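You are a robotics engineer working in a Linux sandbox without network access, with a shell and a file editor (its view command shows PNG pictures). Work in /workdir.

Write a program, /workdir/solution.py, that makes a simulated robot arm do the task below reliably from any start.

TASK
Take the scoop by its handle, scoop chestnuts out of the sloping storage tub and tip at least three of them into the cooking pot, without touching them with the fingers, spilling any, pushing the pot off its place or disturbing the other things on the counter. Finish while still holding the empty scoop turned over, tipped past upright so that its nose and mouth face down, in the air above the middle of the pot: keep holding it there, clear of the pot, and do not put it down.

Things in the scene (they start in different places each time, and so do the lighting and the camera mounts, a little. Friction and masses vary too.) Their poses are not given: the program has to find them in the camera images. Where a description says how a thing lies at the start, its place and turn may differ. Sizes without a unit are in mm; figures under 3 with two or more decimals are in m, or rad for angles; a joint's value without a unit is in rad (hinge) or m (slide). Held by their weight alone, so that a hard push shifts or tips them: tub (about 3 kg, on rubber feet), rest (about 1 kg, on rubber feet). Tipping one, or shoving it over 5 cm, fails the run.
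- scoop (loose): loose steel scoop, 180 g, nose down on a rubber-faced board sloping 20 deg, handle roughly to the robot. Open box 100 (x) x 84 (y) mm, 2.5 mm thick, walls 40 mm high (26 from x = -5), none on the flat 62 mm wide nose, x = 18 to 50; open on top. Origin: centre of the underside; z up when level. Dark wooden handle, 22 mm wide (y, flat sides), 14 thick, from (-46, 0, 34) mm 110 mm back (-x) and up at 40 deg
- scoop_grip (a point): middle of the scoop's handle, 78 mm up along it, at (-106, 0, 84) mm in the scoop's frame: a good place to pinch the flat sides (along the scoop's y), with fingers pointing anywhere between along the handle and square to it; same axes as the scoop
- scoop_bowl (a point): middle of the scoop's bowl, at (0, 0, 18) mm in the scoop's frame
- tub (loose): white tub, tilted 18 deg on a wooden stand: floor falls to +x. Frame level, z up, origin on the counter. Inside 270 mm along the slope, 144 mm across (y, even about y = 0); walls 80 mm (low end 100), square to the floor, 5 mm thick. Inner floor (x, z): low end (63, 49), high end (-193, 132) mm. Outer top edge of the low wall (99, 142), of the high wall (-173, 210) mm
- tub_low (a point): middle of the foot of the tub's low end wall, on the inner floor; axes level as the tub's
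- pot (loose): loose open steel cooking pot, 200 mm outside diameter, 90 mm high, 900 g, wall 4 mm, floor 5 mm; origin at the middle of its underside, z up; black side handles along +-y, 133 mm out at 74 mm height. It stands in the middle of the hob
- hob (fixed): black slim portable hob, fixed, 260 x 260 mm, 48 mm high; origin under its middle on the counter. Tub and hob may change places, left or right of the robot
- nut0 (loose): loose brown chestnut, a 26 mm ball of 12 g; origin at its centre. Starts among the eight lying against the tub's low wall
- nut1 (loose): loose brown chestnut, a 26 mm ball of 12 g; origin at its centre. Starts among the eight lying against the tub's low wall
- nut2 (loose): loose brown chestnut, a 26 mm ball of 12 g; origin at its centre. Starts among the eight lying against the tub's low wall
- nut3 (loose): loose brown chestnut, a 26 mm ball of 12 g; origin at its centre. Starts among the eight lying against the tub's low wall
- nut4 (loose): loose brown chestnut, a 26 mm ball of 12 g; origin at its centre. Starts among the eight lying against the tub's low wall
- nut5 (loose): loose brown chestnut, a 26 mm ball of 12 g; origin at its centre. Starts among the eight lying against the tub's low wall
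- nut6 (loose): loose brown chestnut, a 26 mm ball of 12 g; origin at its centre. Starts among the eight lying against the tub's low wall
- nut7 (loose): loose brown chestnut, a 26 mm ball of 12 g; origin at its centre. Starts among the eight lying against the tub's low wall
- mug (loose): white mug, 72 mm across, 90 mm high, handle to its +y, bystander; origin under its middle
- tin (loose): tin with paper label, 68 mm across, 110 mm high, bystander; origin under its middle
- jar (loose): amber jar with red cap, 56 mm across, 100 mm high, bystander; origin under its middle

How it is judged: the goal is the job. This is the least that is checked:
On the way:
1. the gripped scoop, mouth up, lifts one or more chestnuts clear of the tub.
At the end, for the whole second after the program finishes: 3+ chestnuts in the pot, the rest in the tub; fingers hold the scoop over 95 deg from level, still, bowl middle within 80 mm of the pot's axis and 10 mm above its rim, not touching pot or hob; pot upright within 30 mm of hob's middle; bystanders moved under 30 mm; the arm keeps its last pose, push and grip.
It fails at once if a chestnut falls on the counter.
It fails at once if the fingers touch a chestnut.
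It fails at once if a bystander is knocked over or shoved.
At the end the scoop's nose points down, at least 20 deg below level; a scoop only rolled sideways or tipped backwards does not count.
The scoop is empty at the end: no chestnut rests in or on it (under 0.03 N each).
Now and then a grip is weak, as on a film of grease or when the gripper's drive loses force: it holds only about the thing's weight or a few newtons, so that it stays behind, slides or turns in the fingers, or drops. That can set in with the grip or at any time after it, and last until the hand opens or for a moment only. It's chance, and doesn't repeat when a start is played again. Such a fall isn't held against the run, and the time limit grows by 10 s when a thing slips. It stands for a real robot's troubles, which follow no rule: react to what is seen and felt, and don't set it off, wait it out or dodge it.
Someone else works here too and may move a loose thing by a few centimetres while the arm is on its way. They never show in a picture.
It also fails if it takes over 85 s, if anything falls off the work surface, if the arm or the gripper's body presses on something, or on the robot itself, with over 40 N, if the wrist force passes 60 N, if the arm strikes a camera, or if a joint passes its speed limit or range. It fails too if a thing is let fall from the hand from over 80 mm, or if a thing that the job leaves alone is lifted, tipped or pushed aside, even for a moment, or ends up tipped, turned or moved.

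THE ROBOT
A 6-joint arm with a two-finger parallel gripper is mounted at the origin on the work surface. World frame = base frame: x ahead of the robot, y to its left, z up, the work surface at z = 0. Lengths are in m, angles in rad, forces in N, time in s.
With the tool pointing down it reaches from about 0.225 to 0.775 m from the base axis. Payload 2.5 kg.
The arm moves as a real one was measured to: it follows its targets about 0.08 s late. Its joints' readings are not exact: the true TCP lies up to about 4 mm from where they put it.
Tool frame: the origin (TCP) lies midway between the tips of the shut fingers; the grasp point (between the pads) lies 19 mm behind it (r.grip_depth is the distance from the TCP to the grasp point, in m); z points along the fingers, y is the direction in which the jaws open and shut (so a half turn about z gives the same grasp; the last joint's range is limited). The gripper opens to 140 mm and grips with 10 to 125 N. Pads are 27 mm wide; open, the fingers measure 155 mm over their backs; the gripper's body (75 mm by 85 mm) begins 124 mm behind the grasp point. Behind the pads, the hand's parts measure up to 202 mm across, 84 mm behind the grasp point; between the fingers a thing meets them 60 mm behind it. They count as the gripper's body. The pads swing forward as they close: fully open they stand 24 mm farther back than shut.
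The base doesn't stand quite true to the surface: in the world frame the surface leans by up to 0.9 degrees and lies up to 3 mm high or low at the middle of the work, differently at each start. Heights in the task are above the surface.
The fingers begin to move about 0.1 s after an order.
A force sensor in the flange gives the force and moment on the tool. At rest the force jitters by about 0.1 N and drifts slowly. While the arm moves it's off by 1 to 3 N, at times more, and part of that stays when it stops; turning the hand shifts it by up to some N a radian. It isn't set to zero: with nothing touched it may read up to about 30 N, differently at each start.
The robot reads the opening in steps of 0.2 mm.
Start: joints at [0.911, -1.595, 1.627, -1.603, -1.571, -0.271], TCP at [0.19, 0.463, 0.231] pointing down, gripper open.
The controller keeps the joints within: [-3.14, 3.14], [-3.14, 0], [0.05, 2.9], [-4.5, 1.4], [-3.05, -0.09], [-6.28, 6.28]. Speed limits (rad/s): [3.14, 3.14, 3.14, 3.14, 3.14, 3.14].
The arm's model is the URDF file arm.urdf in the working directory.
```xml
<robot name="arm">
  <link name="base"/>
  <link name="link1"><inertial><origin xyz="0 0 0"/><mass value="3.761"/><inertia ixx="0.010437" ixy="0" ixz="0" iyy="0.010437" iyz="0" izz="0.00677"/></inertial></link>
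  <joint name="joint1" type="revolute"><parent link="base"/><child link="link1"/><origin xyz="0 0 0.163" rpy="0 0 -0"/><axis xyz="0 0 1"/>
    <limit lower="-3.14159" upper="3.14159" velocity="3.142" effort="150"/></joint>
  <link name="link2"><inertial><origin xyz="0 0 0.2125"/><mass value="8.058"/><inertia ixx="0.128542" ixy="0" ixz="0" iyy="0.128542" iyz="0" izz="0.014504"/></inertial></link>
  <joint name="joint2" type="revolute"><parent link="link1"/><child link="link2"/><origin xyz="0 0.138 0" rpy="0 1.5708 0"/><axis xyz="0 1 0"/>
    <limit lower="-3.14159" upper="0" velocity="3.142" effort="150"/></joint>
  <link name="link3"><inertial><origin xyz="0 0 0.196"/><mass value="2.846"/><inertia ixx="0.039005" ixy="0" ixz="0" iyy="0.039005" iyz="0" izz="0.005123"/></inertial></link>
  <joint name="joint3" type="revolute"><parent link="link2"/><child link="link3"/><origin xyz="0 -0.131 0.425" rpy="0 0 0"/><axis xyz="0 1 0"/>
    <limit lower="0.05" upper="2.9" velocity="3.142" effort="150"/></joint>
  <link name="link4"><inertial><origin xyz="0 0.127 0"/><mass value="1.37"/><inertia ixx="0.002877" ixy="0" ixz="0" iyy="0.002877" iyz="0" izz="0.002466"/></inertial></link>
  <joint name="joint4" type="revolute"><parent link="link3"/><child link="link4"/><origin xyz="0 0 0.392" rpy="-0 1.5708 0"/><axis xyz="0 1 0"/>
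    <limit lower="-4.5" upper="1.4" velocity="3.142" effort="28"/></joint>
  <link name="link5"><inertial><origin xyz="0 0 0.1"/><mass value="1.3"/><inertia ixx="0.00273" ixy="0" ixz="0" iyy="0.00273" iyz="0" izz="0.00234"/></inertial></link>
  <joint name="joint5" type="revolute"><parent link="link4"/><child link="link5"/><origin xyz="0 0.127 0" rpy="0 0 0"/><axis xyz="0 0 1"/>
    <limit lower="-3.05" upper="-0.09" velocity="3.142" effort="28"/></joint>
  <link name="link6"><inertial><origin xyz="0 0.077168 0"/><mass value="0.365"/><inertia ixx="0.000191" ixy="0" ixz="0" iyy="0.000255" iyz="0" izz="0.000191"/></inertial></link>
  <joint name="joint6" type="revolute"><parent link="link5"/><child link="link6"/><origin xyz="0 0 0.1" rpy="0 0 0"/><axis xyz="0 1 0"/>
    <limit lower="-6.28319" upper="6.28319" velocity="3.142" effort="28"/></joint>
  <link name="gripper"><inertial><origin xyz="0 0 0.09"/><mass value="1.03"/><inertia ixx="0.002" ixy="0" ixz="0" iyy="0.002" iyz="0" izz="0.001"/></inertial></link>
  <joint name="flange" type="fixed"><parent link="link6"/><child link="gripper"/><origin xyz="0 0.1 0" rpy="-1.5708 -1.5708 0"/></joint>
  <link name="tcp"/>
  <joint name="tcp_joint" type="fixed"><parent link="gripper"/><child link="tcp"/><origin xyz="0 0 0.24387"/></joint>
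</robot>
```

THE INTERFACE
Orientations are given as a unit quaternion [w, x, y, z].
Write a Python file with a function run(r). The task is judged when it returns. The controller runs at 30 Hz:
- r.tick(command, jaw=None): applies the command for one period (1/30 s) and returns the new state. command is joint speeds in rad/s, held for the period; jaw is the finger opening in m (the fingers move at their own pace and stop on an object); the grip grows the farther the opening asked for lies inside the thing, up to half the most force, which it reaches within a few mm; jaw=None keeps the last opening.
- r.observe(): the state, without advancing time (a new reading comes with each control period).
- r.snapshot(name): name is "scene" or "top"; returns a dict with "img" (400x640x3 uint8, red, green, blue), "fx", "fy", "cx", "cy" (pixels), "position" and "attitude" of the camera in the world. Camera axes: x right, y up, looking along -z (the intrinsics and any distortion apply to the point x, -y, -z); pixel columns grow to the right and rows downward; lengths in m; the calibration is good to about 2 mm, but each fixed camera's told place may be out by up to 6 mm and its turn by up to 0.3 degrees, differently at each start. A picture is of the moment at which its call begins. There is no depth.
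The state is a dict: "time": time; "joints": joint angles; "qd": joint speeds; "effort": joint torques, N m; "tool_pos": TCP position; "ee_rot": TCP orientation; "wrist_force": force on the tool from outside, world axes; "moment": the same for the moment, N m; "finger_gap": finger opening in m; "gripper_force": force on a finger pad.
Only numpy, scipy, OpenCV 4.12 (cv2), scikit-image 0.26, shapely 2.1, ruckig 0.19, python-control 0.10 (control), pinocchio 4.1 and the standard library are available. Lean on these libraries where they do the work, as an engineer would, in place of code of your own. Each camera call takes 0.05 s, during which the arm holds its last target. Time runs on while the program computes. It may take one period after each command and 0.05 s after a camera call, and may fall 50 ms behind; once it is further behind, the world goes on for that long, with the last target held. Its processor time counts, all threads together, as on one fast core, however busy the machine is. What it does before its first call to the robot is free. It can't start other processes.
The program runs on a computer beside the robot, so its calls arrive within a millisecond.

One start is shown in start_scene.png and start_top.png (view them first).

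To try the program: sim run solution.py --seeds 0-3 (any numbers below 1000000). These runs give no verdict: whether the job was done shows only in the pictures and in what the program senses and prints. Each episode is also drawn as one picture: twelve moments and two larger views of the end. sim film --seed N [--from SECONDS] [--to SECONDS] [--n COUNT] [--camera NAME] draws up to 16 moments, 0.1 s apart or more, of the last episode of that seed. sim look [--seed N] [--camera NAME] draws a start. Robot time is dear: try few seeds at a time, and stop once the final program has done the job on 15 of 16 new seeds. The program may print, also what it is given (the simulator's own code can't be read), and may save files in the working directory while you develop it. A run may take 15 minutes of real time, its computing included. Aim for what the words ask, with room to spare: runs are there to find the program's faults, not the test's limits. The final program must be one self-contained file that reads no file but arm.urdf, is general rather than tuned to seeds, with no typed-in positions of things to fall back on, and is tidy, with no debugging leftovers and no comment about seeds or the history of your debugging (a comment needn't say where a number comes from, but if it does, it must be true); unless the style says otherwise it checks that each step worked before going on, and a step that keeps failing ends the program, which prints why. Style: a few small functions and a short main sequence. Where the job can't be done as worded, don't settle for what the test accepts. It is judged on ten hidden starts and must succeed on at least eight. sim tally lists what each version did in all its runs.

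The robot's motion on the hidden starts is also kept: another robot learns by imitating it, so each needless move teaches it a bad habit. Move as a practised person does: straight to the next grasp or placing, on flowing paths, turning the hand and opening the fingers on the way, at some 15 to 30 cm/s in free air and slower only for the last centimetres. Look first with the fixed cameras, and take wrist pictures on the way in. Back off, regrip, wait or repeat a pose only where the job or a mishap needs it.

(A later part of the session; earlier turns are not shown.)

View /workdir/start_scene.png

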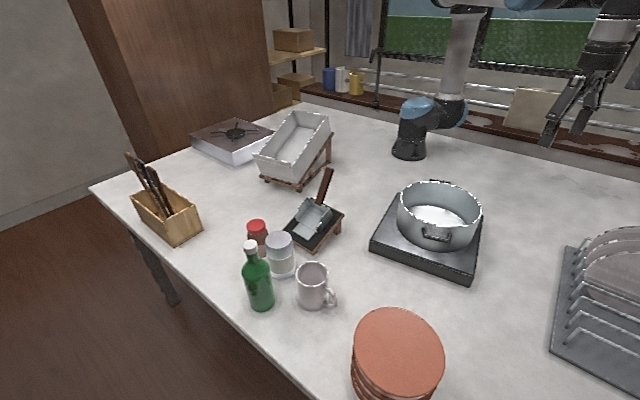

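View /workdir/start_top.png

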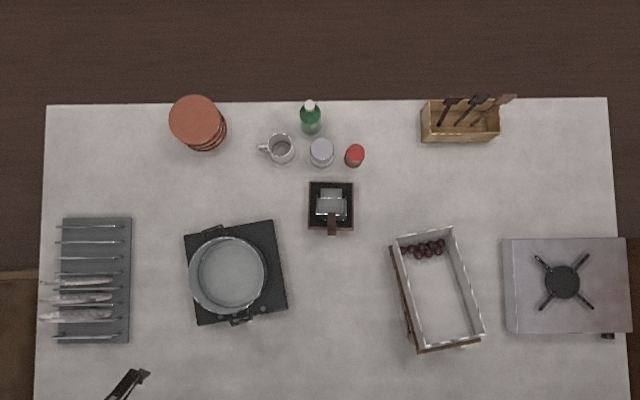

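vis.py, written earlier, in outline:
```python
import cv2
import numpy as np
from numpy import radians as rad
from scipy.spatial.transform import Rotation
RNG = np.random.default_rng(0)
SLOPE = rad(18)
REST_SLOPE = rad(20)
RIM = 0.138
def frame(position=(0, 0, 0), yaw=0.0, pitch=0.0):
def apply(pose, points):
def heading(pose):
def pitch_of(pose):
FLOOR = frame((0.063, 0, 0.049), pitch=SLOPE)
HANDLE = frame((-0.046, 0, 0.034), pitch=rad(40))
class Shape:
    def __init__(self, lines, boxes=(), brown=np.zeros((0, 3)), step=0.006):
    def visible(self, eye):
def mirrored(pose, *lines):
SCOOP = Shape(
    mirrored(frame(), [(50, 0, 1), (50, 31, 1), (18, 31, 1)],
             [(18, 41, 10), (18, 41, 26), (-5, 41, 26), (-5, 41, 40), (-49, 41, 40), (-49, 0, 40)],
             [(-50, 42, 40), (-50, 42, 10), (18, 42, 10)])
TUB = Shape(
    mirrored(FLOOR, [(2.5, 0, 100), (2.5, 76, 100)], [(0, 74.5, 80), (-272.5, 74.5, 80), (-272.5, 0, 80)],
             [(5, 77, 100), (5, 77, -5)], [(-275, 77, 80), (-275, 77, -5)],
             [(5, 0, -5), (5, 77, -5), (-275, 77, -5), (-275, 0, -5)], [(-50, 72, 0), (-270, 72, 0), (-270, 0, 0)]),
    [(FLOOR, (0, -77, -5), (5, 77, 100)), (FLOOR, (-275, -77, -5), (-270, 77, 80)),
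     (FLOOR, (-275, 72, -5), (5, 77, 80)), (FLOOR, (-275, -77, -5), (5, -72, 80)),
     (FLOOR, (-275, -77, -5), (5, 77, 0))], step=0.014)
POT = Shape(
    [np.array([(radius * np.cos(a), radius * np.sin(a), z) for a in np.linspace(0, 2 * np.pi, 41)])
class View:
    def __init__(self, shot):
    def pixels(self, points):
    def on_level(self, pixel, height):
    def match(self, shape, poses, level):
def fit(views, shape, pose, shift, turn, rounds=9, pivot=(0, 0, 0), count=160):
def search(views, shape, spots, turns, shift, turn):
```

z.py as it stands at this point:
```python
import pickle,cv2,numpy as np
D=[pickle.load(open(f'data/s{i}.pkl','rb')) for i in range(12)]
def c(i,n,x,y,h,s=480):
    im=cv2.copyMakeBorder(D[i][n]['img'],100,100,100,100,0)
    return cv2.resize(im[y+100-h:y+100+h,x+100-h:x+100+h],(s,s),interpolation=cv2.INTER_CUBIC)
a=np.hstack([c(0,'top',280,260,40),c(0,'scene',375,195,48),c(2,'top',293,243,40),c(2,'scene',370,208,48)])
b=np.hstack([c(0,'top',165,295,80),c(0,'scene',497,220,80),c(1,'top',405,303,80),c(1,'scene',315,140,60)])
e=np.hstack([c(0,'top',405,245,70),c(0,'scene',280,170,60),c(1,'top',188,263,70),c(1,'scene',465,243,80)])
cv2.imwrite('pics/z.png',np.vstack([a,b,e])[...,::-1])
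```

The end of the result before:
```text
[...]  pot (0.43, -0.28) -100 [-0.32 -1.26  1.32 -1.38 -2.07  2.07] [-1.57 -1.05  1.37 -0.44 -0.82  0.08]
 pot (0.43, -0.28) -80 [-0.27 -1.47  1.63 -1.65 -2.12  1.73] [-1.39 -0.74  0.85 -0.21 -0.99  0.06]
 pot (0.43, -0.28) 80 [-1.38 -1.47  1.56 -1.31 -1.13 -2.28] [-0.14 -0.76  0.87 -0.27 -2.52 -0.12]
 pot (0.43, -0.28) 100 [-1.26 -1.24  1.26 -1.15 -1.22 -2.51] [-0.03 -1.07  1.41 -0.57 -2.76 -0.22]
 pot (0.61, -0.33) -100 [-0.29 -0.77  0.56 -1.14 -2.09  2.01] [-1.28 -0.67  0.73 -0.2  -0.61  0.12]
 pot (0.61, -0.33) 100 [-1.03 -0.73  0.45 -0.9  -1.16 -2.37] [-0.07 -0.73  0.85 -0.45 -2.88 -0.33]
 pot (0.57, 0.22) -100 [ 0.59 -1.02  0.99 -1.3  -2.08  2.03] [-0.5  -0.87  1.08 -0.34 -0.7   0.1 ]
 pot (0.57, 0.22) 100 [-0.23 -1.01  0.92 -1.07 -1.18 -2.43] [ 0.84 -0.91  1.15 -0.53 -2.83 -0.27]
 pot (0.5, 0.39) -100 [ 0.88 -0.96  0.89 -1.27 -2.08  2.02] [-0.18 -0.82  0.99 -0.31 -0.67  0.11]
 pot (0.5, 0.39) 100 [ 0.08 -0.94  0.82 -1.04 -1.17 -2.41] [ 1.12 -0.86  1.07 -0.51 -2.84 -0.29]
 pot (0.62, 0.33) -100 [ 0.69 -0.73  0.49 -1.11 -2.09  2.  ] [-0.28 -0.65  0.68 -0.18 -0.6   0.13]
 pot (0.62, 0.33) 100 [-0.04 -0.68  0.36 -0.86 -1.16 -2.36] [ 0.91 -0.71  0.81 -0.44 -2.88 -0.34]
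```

```bash
cd /workdir; cat > mot.py <<'E'


import pinocchio as pin
from scipy.ndimage import convolve1d
RATE = 30
NOSE = frame((0.05, 0, 0))
GRIP = frame((-0.106, 0, 0.084), pitch=rad(70))
TOOL = np.array([[0, 0, 1, 0.0198], [0, -1, 0, 0], [1, 0, 0, 0], [0, 0, 0, 1]])
inv = np.linalg.inv

def coordinates(pose):
    return np.r_[pose[:3, 3], heading(pose), pitch_of(pose)]

class Arm:
    def __init__(self, r):
        self.model = pin.buildModelFromUrdf("arm.urdf")
        self.data, self.tcp = self.model.createData(), self.model.getFrameId("tcp")
        self.r, self.state = r, r.observe()
        self.q = np.array(self.state["joints"])
        self.hold = inv(NOSE) @ GRIP @ TOOL

    def tool(self, q):
        pin.framesForwardKinematics(self.model, self.data, q)
        return self.data.oMf[self.tcp]

    def nose(self):
        return self.tool(self.q).homogeneous @ inv(self.hold)

    def solve(self, nose, q):
        goal = pin.SE3(nose @ self.hold)
        for _ in range(20):
            error = pin.log6(self.tool(q).actInv(goal)).vector
            if error @ error < 1e-10:
                return q
            jacobian = pin.computeFrameJacobian(self.model, self.data, q, self.tcp)
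            q = q + jacobian.T @ np.linalg.solve(jacobian @ jacobian.T + 1e-5 * np.eye(6), error)
        raise RuntimeError('reach')

    def step(self, nose, jaw=None):
        q = self.solve(nose, self.q)
        self.state = self.r.tick((q - self.q) * RATE, jaw)
        self.q = q

    def wait(self, seconds, jaw=None):
        for _ in range(round(seconds * RATE)):
            self.state = self.r.tick(np.zeros(6), jaw)

    def path(self, *legs, blend=0.4):
        knots = np.array([coordinates(pose) for pose in [self.nose()] + [leg[0] for leg in legs]])
        knots[:, 3:] = np.unwrap(knots[:, 3:], axis=0)
        steps = np.diff(knots, axis=0)
        spans = np.maximum(np.linalg.norm(steps[:, :3], axis=1), 0.25 * np.linalg.norm(steps[:, 3:], axis=1))
        times = np.r_[0, np.cumsum(spans / [leg[1] for leg in legs])]
        ticks = np.arange(-blend / 2, times[-1] + blend / 2 + 1 / RATE, 1 / RATE)
        window = np.hanning(2 * round(blend * RATE / 2) + 3)[1:-1]
        rows = [convolve1d(np.interp(ticks, times, k), window / window.sum(), mode="nearest") for k in knots.T]
        return (frame(row[:3], *row[3:]) for row in np.transpose(rows))

    def move(self, *legs, jaw=None, blend=0.4):
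        for pose in self.path(*legs, blend=blend):
            self.step(pose, jaw)

def up(pose, h):
    return frame((0, 0, h)) @ pose

def st(p,s=0): return '%s y%.1f p%.1f s%.2f'%(np.round(p[:3,3]*1000,1),np.degrees(heading(p)),np.degrees(pitch_of(p)),s)

def run(r):
    np.set_printoptions(suppress=True,precision=2)
    arm = Arm(r)
    m=np.zeros(3)
    def look():
        V=[View(r.snapshot(n)) for n in ('top','scene')]
        V[0].eye-=.4*m; V[1].eye+=.6*m
        return V
    def held(V):
        exp=arm.nose()@inv(NOSE)
        p,s=fit(V,SCOOP,exp,(.004,.004,.004),(0,2,0),pivot=GRIP[:3,3]); print('held',st(inv(arm.nose())@p@NOSE,s))
        return p
    V=look()
    br=spots_of(V[0],V[0].brown>.7,.143,3)
    sc,ss=search(V,SCOOP,br,[frame(yaw=y,pitch=REST_SLOPE)@frame((.09,0,-.07)) for y in rad(np.arange(-60,61,8))],(.005,.005,.005),(0,0,4))
    sc[2,3]=.046
    a,b=[fit([v],SCOOP,sc,(.005,.005,0),(0,0,1))[0] for v in V]; m=a[:3,3]-b[:3,3]; V[0].eye-=.4*m; V[1].eye+=.6*m
    sc,ss=fit(V,SCOOP,sc,(.003,.003,.002),(0,0,1)); sc=frame(sc[:3,3],heading(sc),REST_SLOPE)
    pot,ps=search(V,POT,spots_of(V[0],np.ones((400,640)),RIM,4),[frame((0,0,-RIM))],(.006,.006,0),(0,0,0))
    nuts=spots_of(V[0],cv2.erode(V[0].nuts.astype(np.uint8),np.ones((3,3))),.065,3)
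    tub,ts=search(V,TUB,nuts,[frame(yaw=y)@frame((-.05,0,-.065)) for y in rad(np.arange(-48,49,4))],(.006,.006,0.003),(0,0,2))
    print(st(sc,ss),st(tub,ts),st(pot,ps),m*1000)
    arm.move((up(sc@NOSE,.12)@frame((0,.04,0)),.3),(up(sc@NOSE,.06),.2),jaw=.07)
    V=look(); print('again',st(*fit(V,SCOOP,sc,(.01,.01,0),(0,0,3))))
    arm.move((sc@NOSE,.12)); arm.wait(.9,0)
    print(arm.state['finger_gap'],arm.state['gripper_force'])
    F=tub@FLOOR
    hover=F@frame((-.085,0,.09),pitch=rad(6))
    n=arm.nose(); n[2,3]=.23; h2=hover.copy(); h2[2,3]=.23
    arm.move((n,.25),(h2,.3),(hover,.2)); arm.wait(.1)
    V=look(); tub,ts=fit(V,TUB,tub,(.006,.006,0.002),(0,0,2)); print(st(tub,ts)); p=held(V)
    arm.hold=inv(frame((p@NOSE)[:3,3],heading(arm.nose()),pitch_of(arm.nose())))@arm.tool(arm.q).homogeneous
    F=tub@FLOOR; r.note(F=F,hold=arm.hold)
    P=lambda x,z,p: F@frame((x,0,z),pitch=rad(p))
    arm.move((P(-.085,.012,6),.15)); arm.wait(.2)
    f0=arm.state['wrist_force']
    force=lambda: F[:3,:3].T@(arm.state['wrist_force']-f0)
    z=.012
    while z>-.012 and force()[2]<1.5:
        z-=.0004; arm.step(P(-.085,z,6))
    print('floor',z); z+=.001
    x=-.085
    while x<.006 and force()[0]>-6:
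        x+=.0015 if x<-.012 else .0005; arm.step(P(x,z,6))
    print('wall',x); x-=.003
    arm.move((P(x,z+.002,2),.1),(P(x,z+.055,-28),.1),(P(x-.005,.075,-28),.1),(P(x-.02,.14,-28),.15)); arm.wait(.1)
    V=look(); held(V)
    az=np.arctan2(pot[1,3],pot[0,3]); hf=az-np.sign(az)*rad(110); c=pot[:3,3]
    Q=lambda x,z,h,p: frame(c,h)@frame((x,0,RIM+z),pitch=rad(p))
    n=arm.nose(); n[2,3]=.24; h0=hf*.5
    arm.move((n,.15),(Q(0,.10,h0,-10),.22),(Q(.03,.03,h0,-8),.2),(Q(.03,-.035,h0,35),.18),(Q(.02,-.03,hf*.7,55),.2),(Q(-.03,.025,hf,108),.22),blend=.6); arm.wait(.3)
    V=look(); held(V)
E
cat > wrap.py <<'E'


_run = run
def run(r):
    import pickle, traceback
    class Proxy:
        grip_depth = r.grip_depth
        def __init__(s): s.log=[]; s.shots=[]; s.notes={}
        def observe(s): return r.observe()
        def note(s,**k): s.notes.update(k)
        def tick(s,c,jaw=None):
            st=r.tick(c,jaw); s.log.append(dict(st,cmd=np.array(c),jaw=jaw)); return st
        def snapshot(s,n):
            t=r.observe()['time']; d=r.snapshot(n); s.shots.append(dict(d,name=n,time=t,k=len(s.log))); return d
    p=Proxy()
    try: _run(p)
    finally:
        name='data/r_%.5f.pkl'%p.shots[0]['position'][0]; print(name)
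        pickle.dump((p.log,p.shots,p.notes),open(name,'wb'))
E
cat vis.py mot.py wrap.py > dev.py; sim run dev.py --seeds 0
```

```text
seed 0: ran (22.81 s, 0.28 s of it while the program computed)
  peaks (forces smoothed over 0.04 s; joint_speed as a share of its limit): {'wrist_N': 7.8, 'joint_speed': 0.6}
  printed:
    [522.4 117.8  47.2] y24.7 p20.0 s0.70 [473.9 388.6   0.4] y-16.0 p-0.0 s0.47 [ 564.  -224.3   -0. ] y-0.0 p-0.0 s0.49 [7.68 5.22 0.  ]
    again [523.6 117.2  47.2] y25.9 p20.0 s0.53
    0.020592 60.64887448636
    [473.5 389.6   2.4] y-16.3 p-0.0 s0.32
    held [ 3.5 -0.2  0.2] y0.0 p0.8 s0.50
    floor 4.445228907190568e-18
    wall -0.008499999999999943
    held [-1.2  0.3  2.7] y0.0 p-1.6 s0.58
    held [ 5.4  2.8 -4.8] y0.0 p-1.9 s0.46
    data/r_0.52402.pkl
seed 0 drawn, picture: /workdir/pics/film_13_0.png
1 run
```

View /workdir/pics/film_13_0.png

```bash
cd /workdir; cat > pl.py <<'E'
import pickle,sys,matplotlib; matplotlib.use('Agg'); import matplotlib.pyplot as plt
from vis import *
log,shots,N=pickle.load(open(sys.argv[1],'rb'))
g=lambda k:np.array([l[k] for l in log]); t=g('time'); F=N['F']
T=np.tile(np.eye(4),(len(t),1,1)); T[:,:3,:3]=Rotation.from_quat(g('ee_rot'),scalar_first=True).as_matrix(); T[:,:3,3]=g('tool_pos')
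n=np.linalg.inv(F)@T@np.linalg.inv(N['hold']); k=(n[:,2,3]<.085)&(abs(n[:,1,3])<.04)
fig,ax=plt.subplots(3,2,figsize=(18,11))
f=g('wrist_force')@F[:3,:3]; m=g('moment')@F[:3,:3]
ax[0,0].plot(t[k],n[k,:3,3]*1000,'.-'); ax[1,0].plot(t[k],f[k]-f[k][0],'.-'); ax[2,0].plot(t[k],m[k]-m[k][0],'.-')
ax[0,1].plot(t,g('gripper_force'),t,np.minimum(g('finger_gap')*1000,80)); ax[1,1].plot(t,g('wrist_force')); ax[2,1].plot(t,g('joints'))
for a in ax.flat:a.grid()
plt.tight_layout(); plt.savefig('pics/p.png')
im=[s['img'] for s in shots[2:14]]; im+=[im[0]*0]*(-len(im)%2)
cv2.imwrite('pics/s.png',np.vstack([np.hstack(im[i:i+2]) for i in range(0,len(im),2)])[...,::-1])
E
python pl.py data/r_0.52402.pkl
```

View /workdir/pics/p.png

View /workdir/pics/s.png

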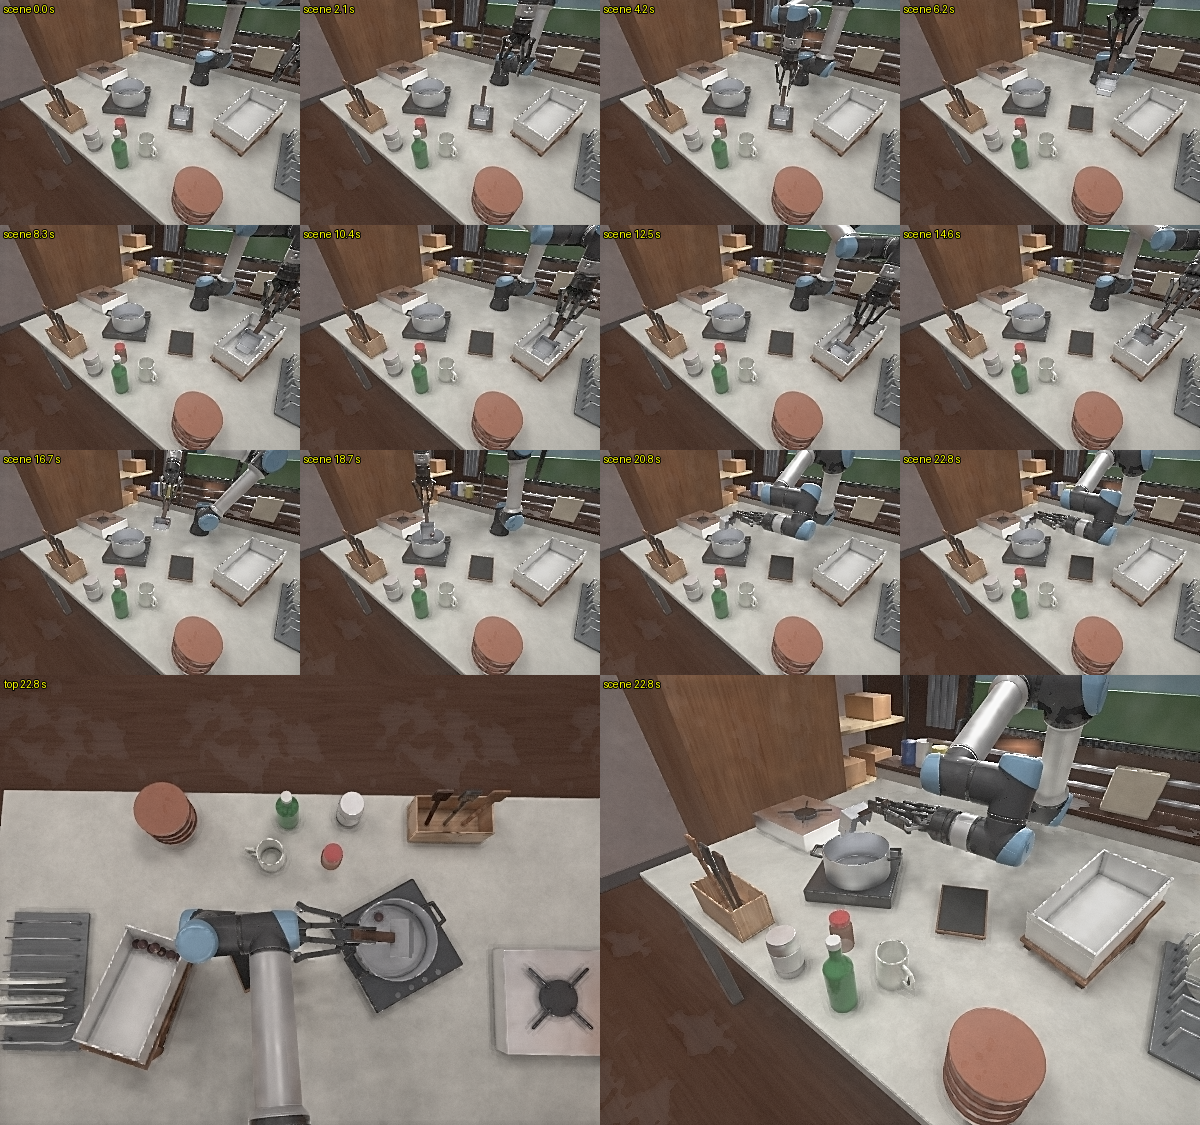

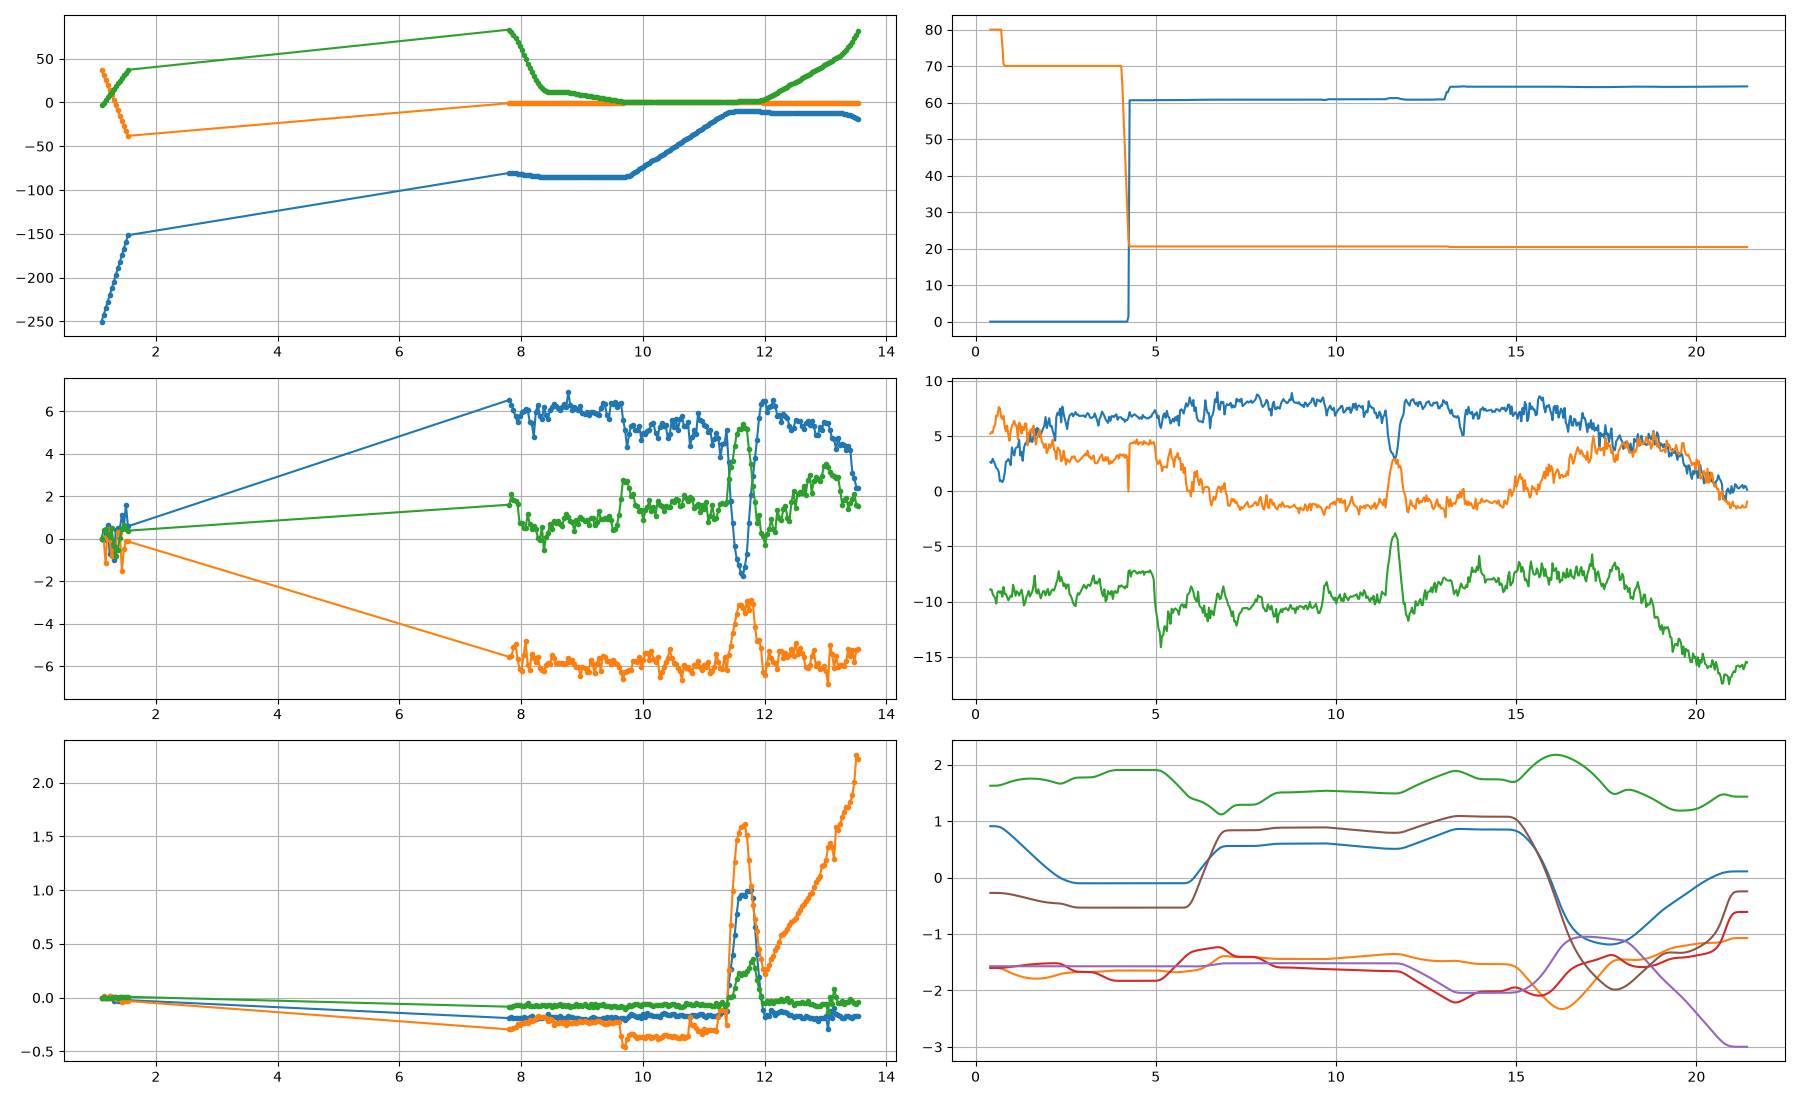

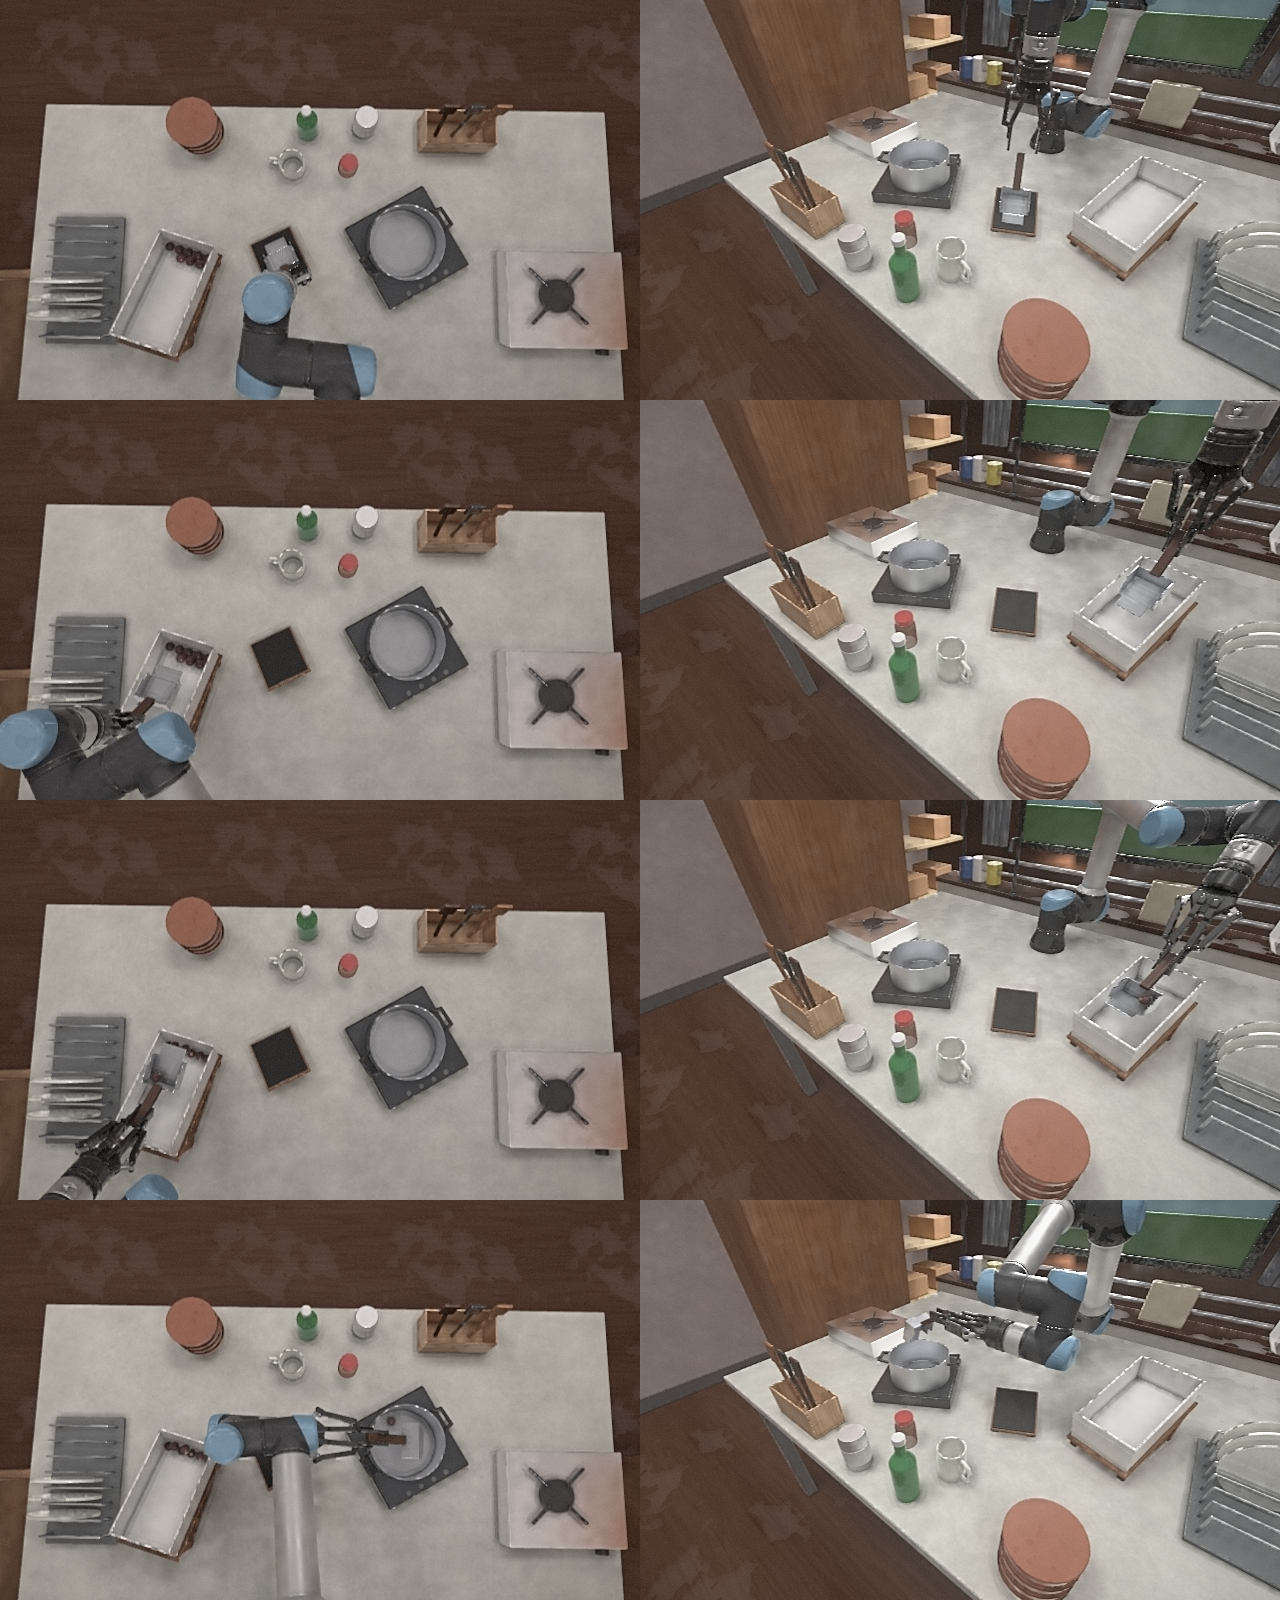

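```bash
cd /workdir; python -c "import mujoco; print(mujoco.__version__)"; cat > z.py <<'E'
import pickle,matplotlib; matplotlib.use('Agg'); import matplotlib.pyplot as plt
from vis import *
log,shots,N=pickle.load(open('data/r_0.52402.pkl','rb'))
g=lambda k:np.array([l[k] for l in log]); t=g('time')
fig,ax=plt.subplots(4,5,figsize=(20,15)); ax=ax.ravel()
R=Rotation.from_quat(g('ee_rot'),scalar_first=True)
ax[0].plot(t,g('moment')); ax[1].plot(t,R.inv().apply(g('moment'))); ax[2].plot(t,R.inv().apply(g('wrist_force')))
ax[3].imshow(shots[6]['img'][225:305,125:215],interpolation='bicubic'); ax[4].imshow(shots[7]['img'][160:230,455:535],interpolation='bicubic')
ax[5].plot(t,g('joints')-g('joints')[0]-np.cumsum(g('cmd'),0)/30)
for i in range(12):
    d=pickle.load(open(f'data/s{i}.pkl','rb')); V=[View(d['top'])]
    nuts=spots_of(V[0],cv2.erode(V[0].nuts.astype(np.uint8),np.ones((3,3))),.065,3)
    tub,ts=search(V,TUB,nuts,[frame(yaw=y)@frame((-.05,0,-.065)) for y in rad(np.arange(-48,49,4))],(.006,.006,0.0),(0,0,2))
    x,y=np.mgrid[10:-81:-1,80:-81:-1]/1000
    px=V[0].pixels(apply(tub@FLOOR,np.stack([x,y,0*x+.013],-1)))
    ax[8+i].imshow(cv2.remap(d['top']['img'],px,None,cv2.INTER_CUBIC),extent=(80,-80,-80,10)); ax[8+i].contour(y*1000,x*1000,cv2.remap(V[0].brown,px,None,1),[.5],colors='g',linewidths=.7)
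plt.tight_layout(); plt.savefig('pics/p.png')
E
python z.py
```

View /workdir/pics/p.png

```text
3.10.0
```

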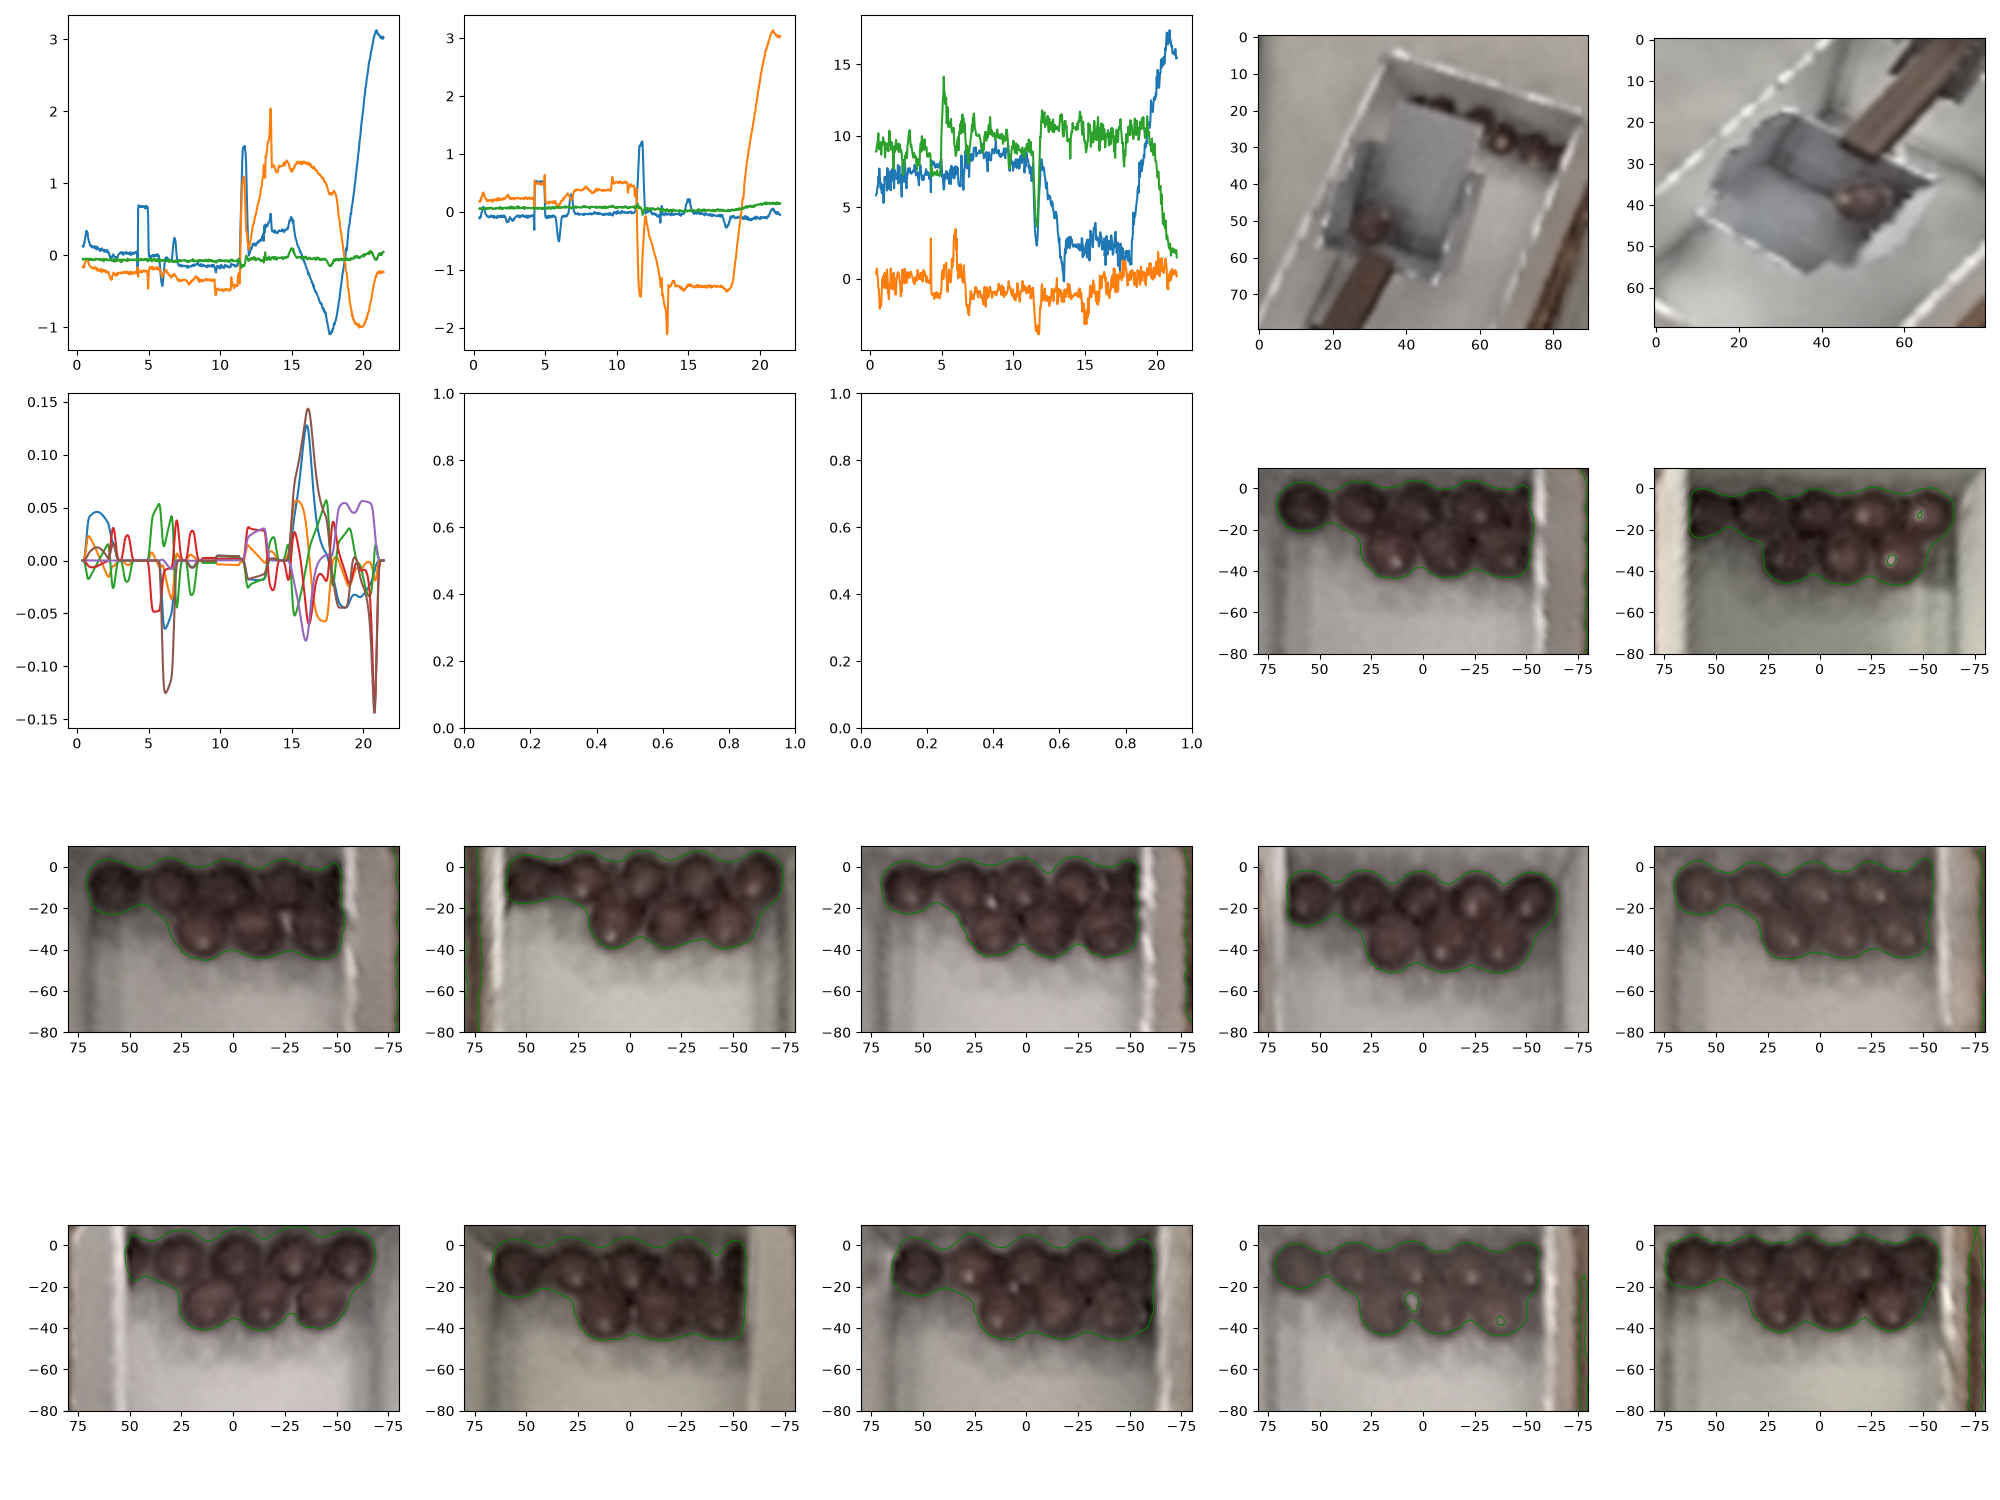

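```bash
cd /workdir; cat > bench.py <<'E'
import mujoco, numpy as np, itertools
from multiprocessing import Pool
from numpy import radians as rad
def build(mu,cham):
    g=9.81*np.array([np.sin(rad(18)),0,-np.cos(rad(18))])
    B=lambda lo,hi,e='':'<geom type="box" pos="%f %f %f" size="%f %f %f" %s/>'%(*(np.add(lo,hi)/2000),*(abs(np.subtract(hi,lo))/2000),e)
    sc=B((-32,-31,0),(0,31,2.5))+B((-100,-42,0),(-97.5,42,40))
    w=31 if cham else 42; z0=10 if cham else 0
    sc+=B((-100,-w,0),(-32,w,2.5))
    for s in(1,-1):
        sc+=B((-100,s*39.5,z0),(-55,s*42,40))+B((-55,s*39.5,z0),(-32,s*42,26))
        if cham: sc+=B((-100,s*36-7.5,5),(-32,s*36+7.5,7.5),'euler="%d 0 0"'%(45*s))
    return mujoco.MjModel.from_xml_string(f'''<mujoco><option timestep="0.002" gravity="{g[0]} 0 {g[2]}" cone="elliptic" integrator="implicitfast" impratio="5"/><default><geom friction="{mu} .003 .0002" solref=".006 1"/></default><worldbody>
    {B((-275,-77,-20),(5,77,0))}{B((0,-77,0),(20,77,100))}{B((-275,72,0),(5,90,80))}{B((-275,-90,0),(5,-72,80))}
    <body gravcomp="1"><joint type="slide" axis="1 0 0" armature="1"/><joint type="slide" axis="0 1 0" armature="1"/><joint type="slide" axis="0 0 1" armature="1"/><joint axis="0 1 0" armature=".05"/>{sc}</body>
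    {'<body><freejoint/><geom size=".013" mass=".012" condim="6"/></body>'*8}</worldbody></mujoco>''')
def trial(a):
    mu,cham,y,pit,zc,back,seed=a; rg=np.random.default_rng(seed)
    m=build(mu,cham); d=mujoco.MjData(m)
    P=[(-13,v) for v in(-54,-27,0,27,55)]+[(-36,v) for v in(-40,-13,14)]
    for i,p in enumerate(P): d.qpos[4+7*i:7+7*i]=[p[0]/1e3,p[1]/1e3+rg.normal()*3e-4,.013]
    c=np.array([-.085,y/1e3,zc/1e3,rad(pit)]); d.qpos[:4]=c; K=np.array([3000,3000,2000,100]);Dm=np.array([110,110,90,4]); 
    def tick():
        for _ in range(17): d.qfrc_applied[:4]=K*(c-d.qpos[:4])-Dm*d.qvel[:4]; mujoco.mj_step(m,d)
    for _ in range(15):tick()
    while c[0]<.01 and d.qfrc_constraint[0]>-5: c[0]+=.0015 if c[0]<-.012 else .0005; tick()
    xs=d.qpos[0]; c[0]=xs-back/1e3; c0=c.copy()
    for s in np.linspace(0,1,45): c[:]=c0+s*(np.array([c0[0],c0[1],.055,rad(-28)])-c0); tick()
    for s in range(25): c[2]+=.003; tick()
    return sum(d.qpos[6+7*i]>.05 for i in range(8)),xs*1e3
if __name__=='__main__':
  with Pool(4) as p:
    for cham in (1,0):
      for pit,zc,back in[(3,0,1),(8,0,1),(15,0,1),(6,2,1),(6,0,5)]:
        for mu in(.3,.5,.8):
            r=p.map(trial,[(mu,cham,y,pit,zc,back,0) for y in(-24,-20,-16,-13,-10,-6,0,7,13,20)])
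            print(cham,pit,zc,back,mu,' '.join('%d(%3d)'%x for x in r))
E
time python bench.py
```

```text
1 3 0 1 0.3 4(-14) 4(-13) 5(  0) 4(  0) 4(  0) 3(-14) 4(-15) 4(  0) 3(  0) 3(  0)
1 3 0 1 0.5 0(-19) 4(-13) 5(  0) 5(  0) 0(-19) 3(-14) 0(-19) 0(-19) 0(-19) 0(-19)
1 3 0 1 0.8 0(-31) 1(-15) 0(-35) 0(-35) 0(-35) 0(-16) 0(-31) 0(-31) 0(-31) 0(-18)
1 8 0 1 0.3 4(-15) 4(-15) 5(  0) 4(  0) 4(  0) 3(-15) 4(-15) 3(  0) 3(  0) 3(  0)
1 8 0 1 0.5 0(-19) 3(-15) 5(  0) 5(  0) 5(  0) 0(-19) 0(-19) 3(  0) 0(-19) 0(-19)
1 8 0 1 0.8 0(-18) 0(-35) 0(-18) 0(-20) 0(-35) 1(-15) 0(-17) 4(  0) 4(  0) 0(-18)
1 15 0 1 0.3 4(-15) 3(-17) 5(  0) 4(  0) 4(  0) 3(-16) 4(-15) 2(  0) 3(  0) 3(-15)
1 15 0 1 0.5 0(-19) 1(-17) 5(  0) 1(-10) 5(  0) 0(-18) 0(-19) 3(  0) 3(  0) 1(-16)
1 15 0 1 0.8 0(-24) 0(-36) 0(-39) 0(-39) 0(-39) 1(-16) 0(-19) 3( -2) 4(  0) 0(-18)
1 6 2 1 0.3 3(-15) 4(-15) 4(  0) 3( -6) 4(  0) 3(-15) 4(-15) 2(  0) 3(  0) 3(-15)
1 6 2 1 0.5 0(-21) 0(-21) 0(-21) 0(-21) 0(-21) 0(-21) 0(-21) 0(-21) 0(-21) 0(-21)
1 6 2 1 0.8 0(-19) 1(-15) 0(-20) 0(-20) 0(-20) 1(-13) 0(-20) 0(-20) 0(-20) 0(-19)
1 6 0 5 0.3 2(-15) 1(-15) 5(  0) 4(  0) 4(  0) 1(-15) 2(-15) 3(  0) 3(  0) 3(  0)
1 6 0 5 0.5 0(-15) 0(-19) 0(-17) 0(-17) 0(-19) 0(-19) 0(-19) 3(  0) 3(  0) 0(-19)
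1 6 0 5 0.8 0(-19) 0(-14) 0(-35) 0(-35) 0(-35) 0(-20) 0(-17) 0(-17) 0(-17) 0(-17)
0 3 0 1 0.3 4(-14) 4(-13) 5(  0) 4(  0) 4(  0) 3(-14) 4(-14) 4(  0) 4(  0) 3(  0)
0 3 0 1 0.5 0(-19) 0(-19) 0(-19) 0(-19) 0(-19) 0(-19) 0(-19) 0(-19) 0(-19) 0(-19)
0 3 0 1 0.8 0(-31) 2(-13) 0(-35) 0(-35) 0(-35) 0(-17) 0(-33) 0(-33) 0(-33) 0(-18)
0 8 0 1 0.3 4(-15) 4(-15) 5(  0) 4(  0) 4(  0) 3(-15) 4(-15) 3(  0) 3(  0) 3(  0)
0 8 0 1 0.5 0(-19) 0(-19) 5(  0) 5(  0) 5(  0) 0(-19) 0(-19) 3(  0) 4(  0) 3(-14)
0 8 0 1 0.8 0(-18) 1(-15) 0(-18) 0(-18) 0(-35) 0(-20) 0(-32) 0(-32) 0(-32) 0(-18)
0 15 0 1 0.3 4(-15) 3(-16) 4(  0) 4(  0) 4(  0) 3(-16) 3(-14) 2(  0) 3(  0) 3(-15)
0 15 0 1 0.5 2(-15) 1(-17) 5(  0) 5(  0) 1( -7) 1(-17) 0(-19) 3(  0) 3(  0) 1(-16)
0 15 0 1 0.8 0(-24) 0(-36) 0(-39) 0(-39) 0(-39) 0(-16) 0(-19) 0(-19) 0(-19) 0(-18)
0 6 2 1 0.3 4(-15) 4(-15) 4(  0) 4(  0) 4(  0) 3(-15) 4(-15) 2(  0) 3(  0) 3(-15)
0 6 2 1 0.5 0(-21) 0(-21) 0(-21) 0(-21) 0(-21) 0(-21) 0(-21) 0(-21) 0(-21) 0(-21)
0 6 2 1 0.8 0(-19) 1(-15) 0(-20) 0(-20) 0(-20) 1(-13) 0(-21) 0(-20) 0(-20) 0(-19)
0 6 0 5 0.3 2(-15) 1(-15) 4(  0) 4(  0) 4(  0) 1(-15) 2(-15) 3(  0) 3(  0) 4(  0)
0 6 0 5 0.5 0(-19) 0(-16) 0(-19) 0(-19) 0(-19) 0(-19) 0(-19) 3(  0) 3(  0) 0(-19)
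0 6 0 5 0.8 0(-18) 0(-17) 0(-35) 0(-35) 0(-35) 0(-14) 0(-33) 0(-33) 0(-33) 0(-17)

real	0m25.424s
user	1m27.643s
sys	0m0.135s
```

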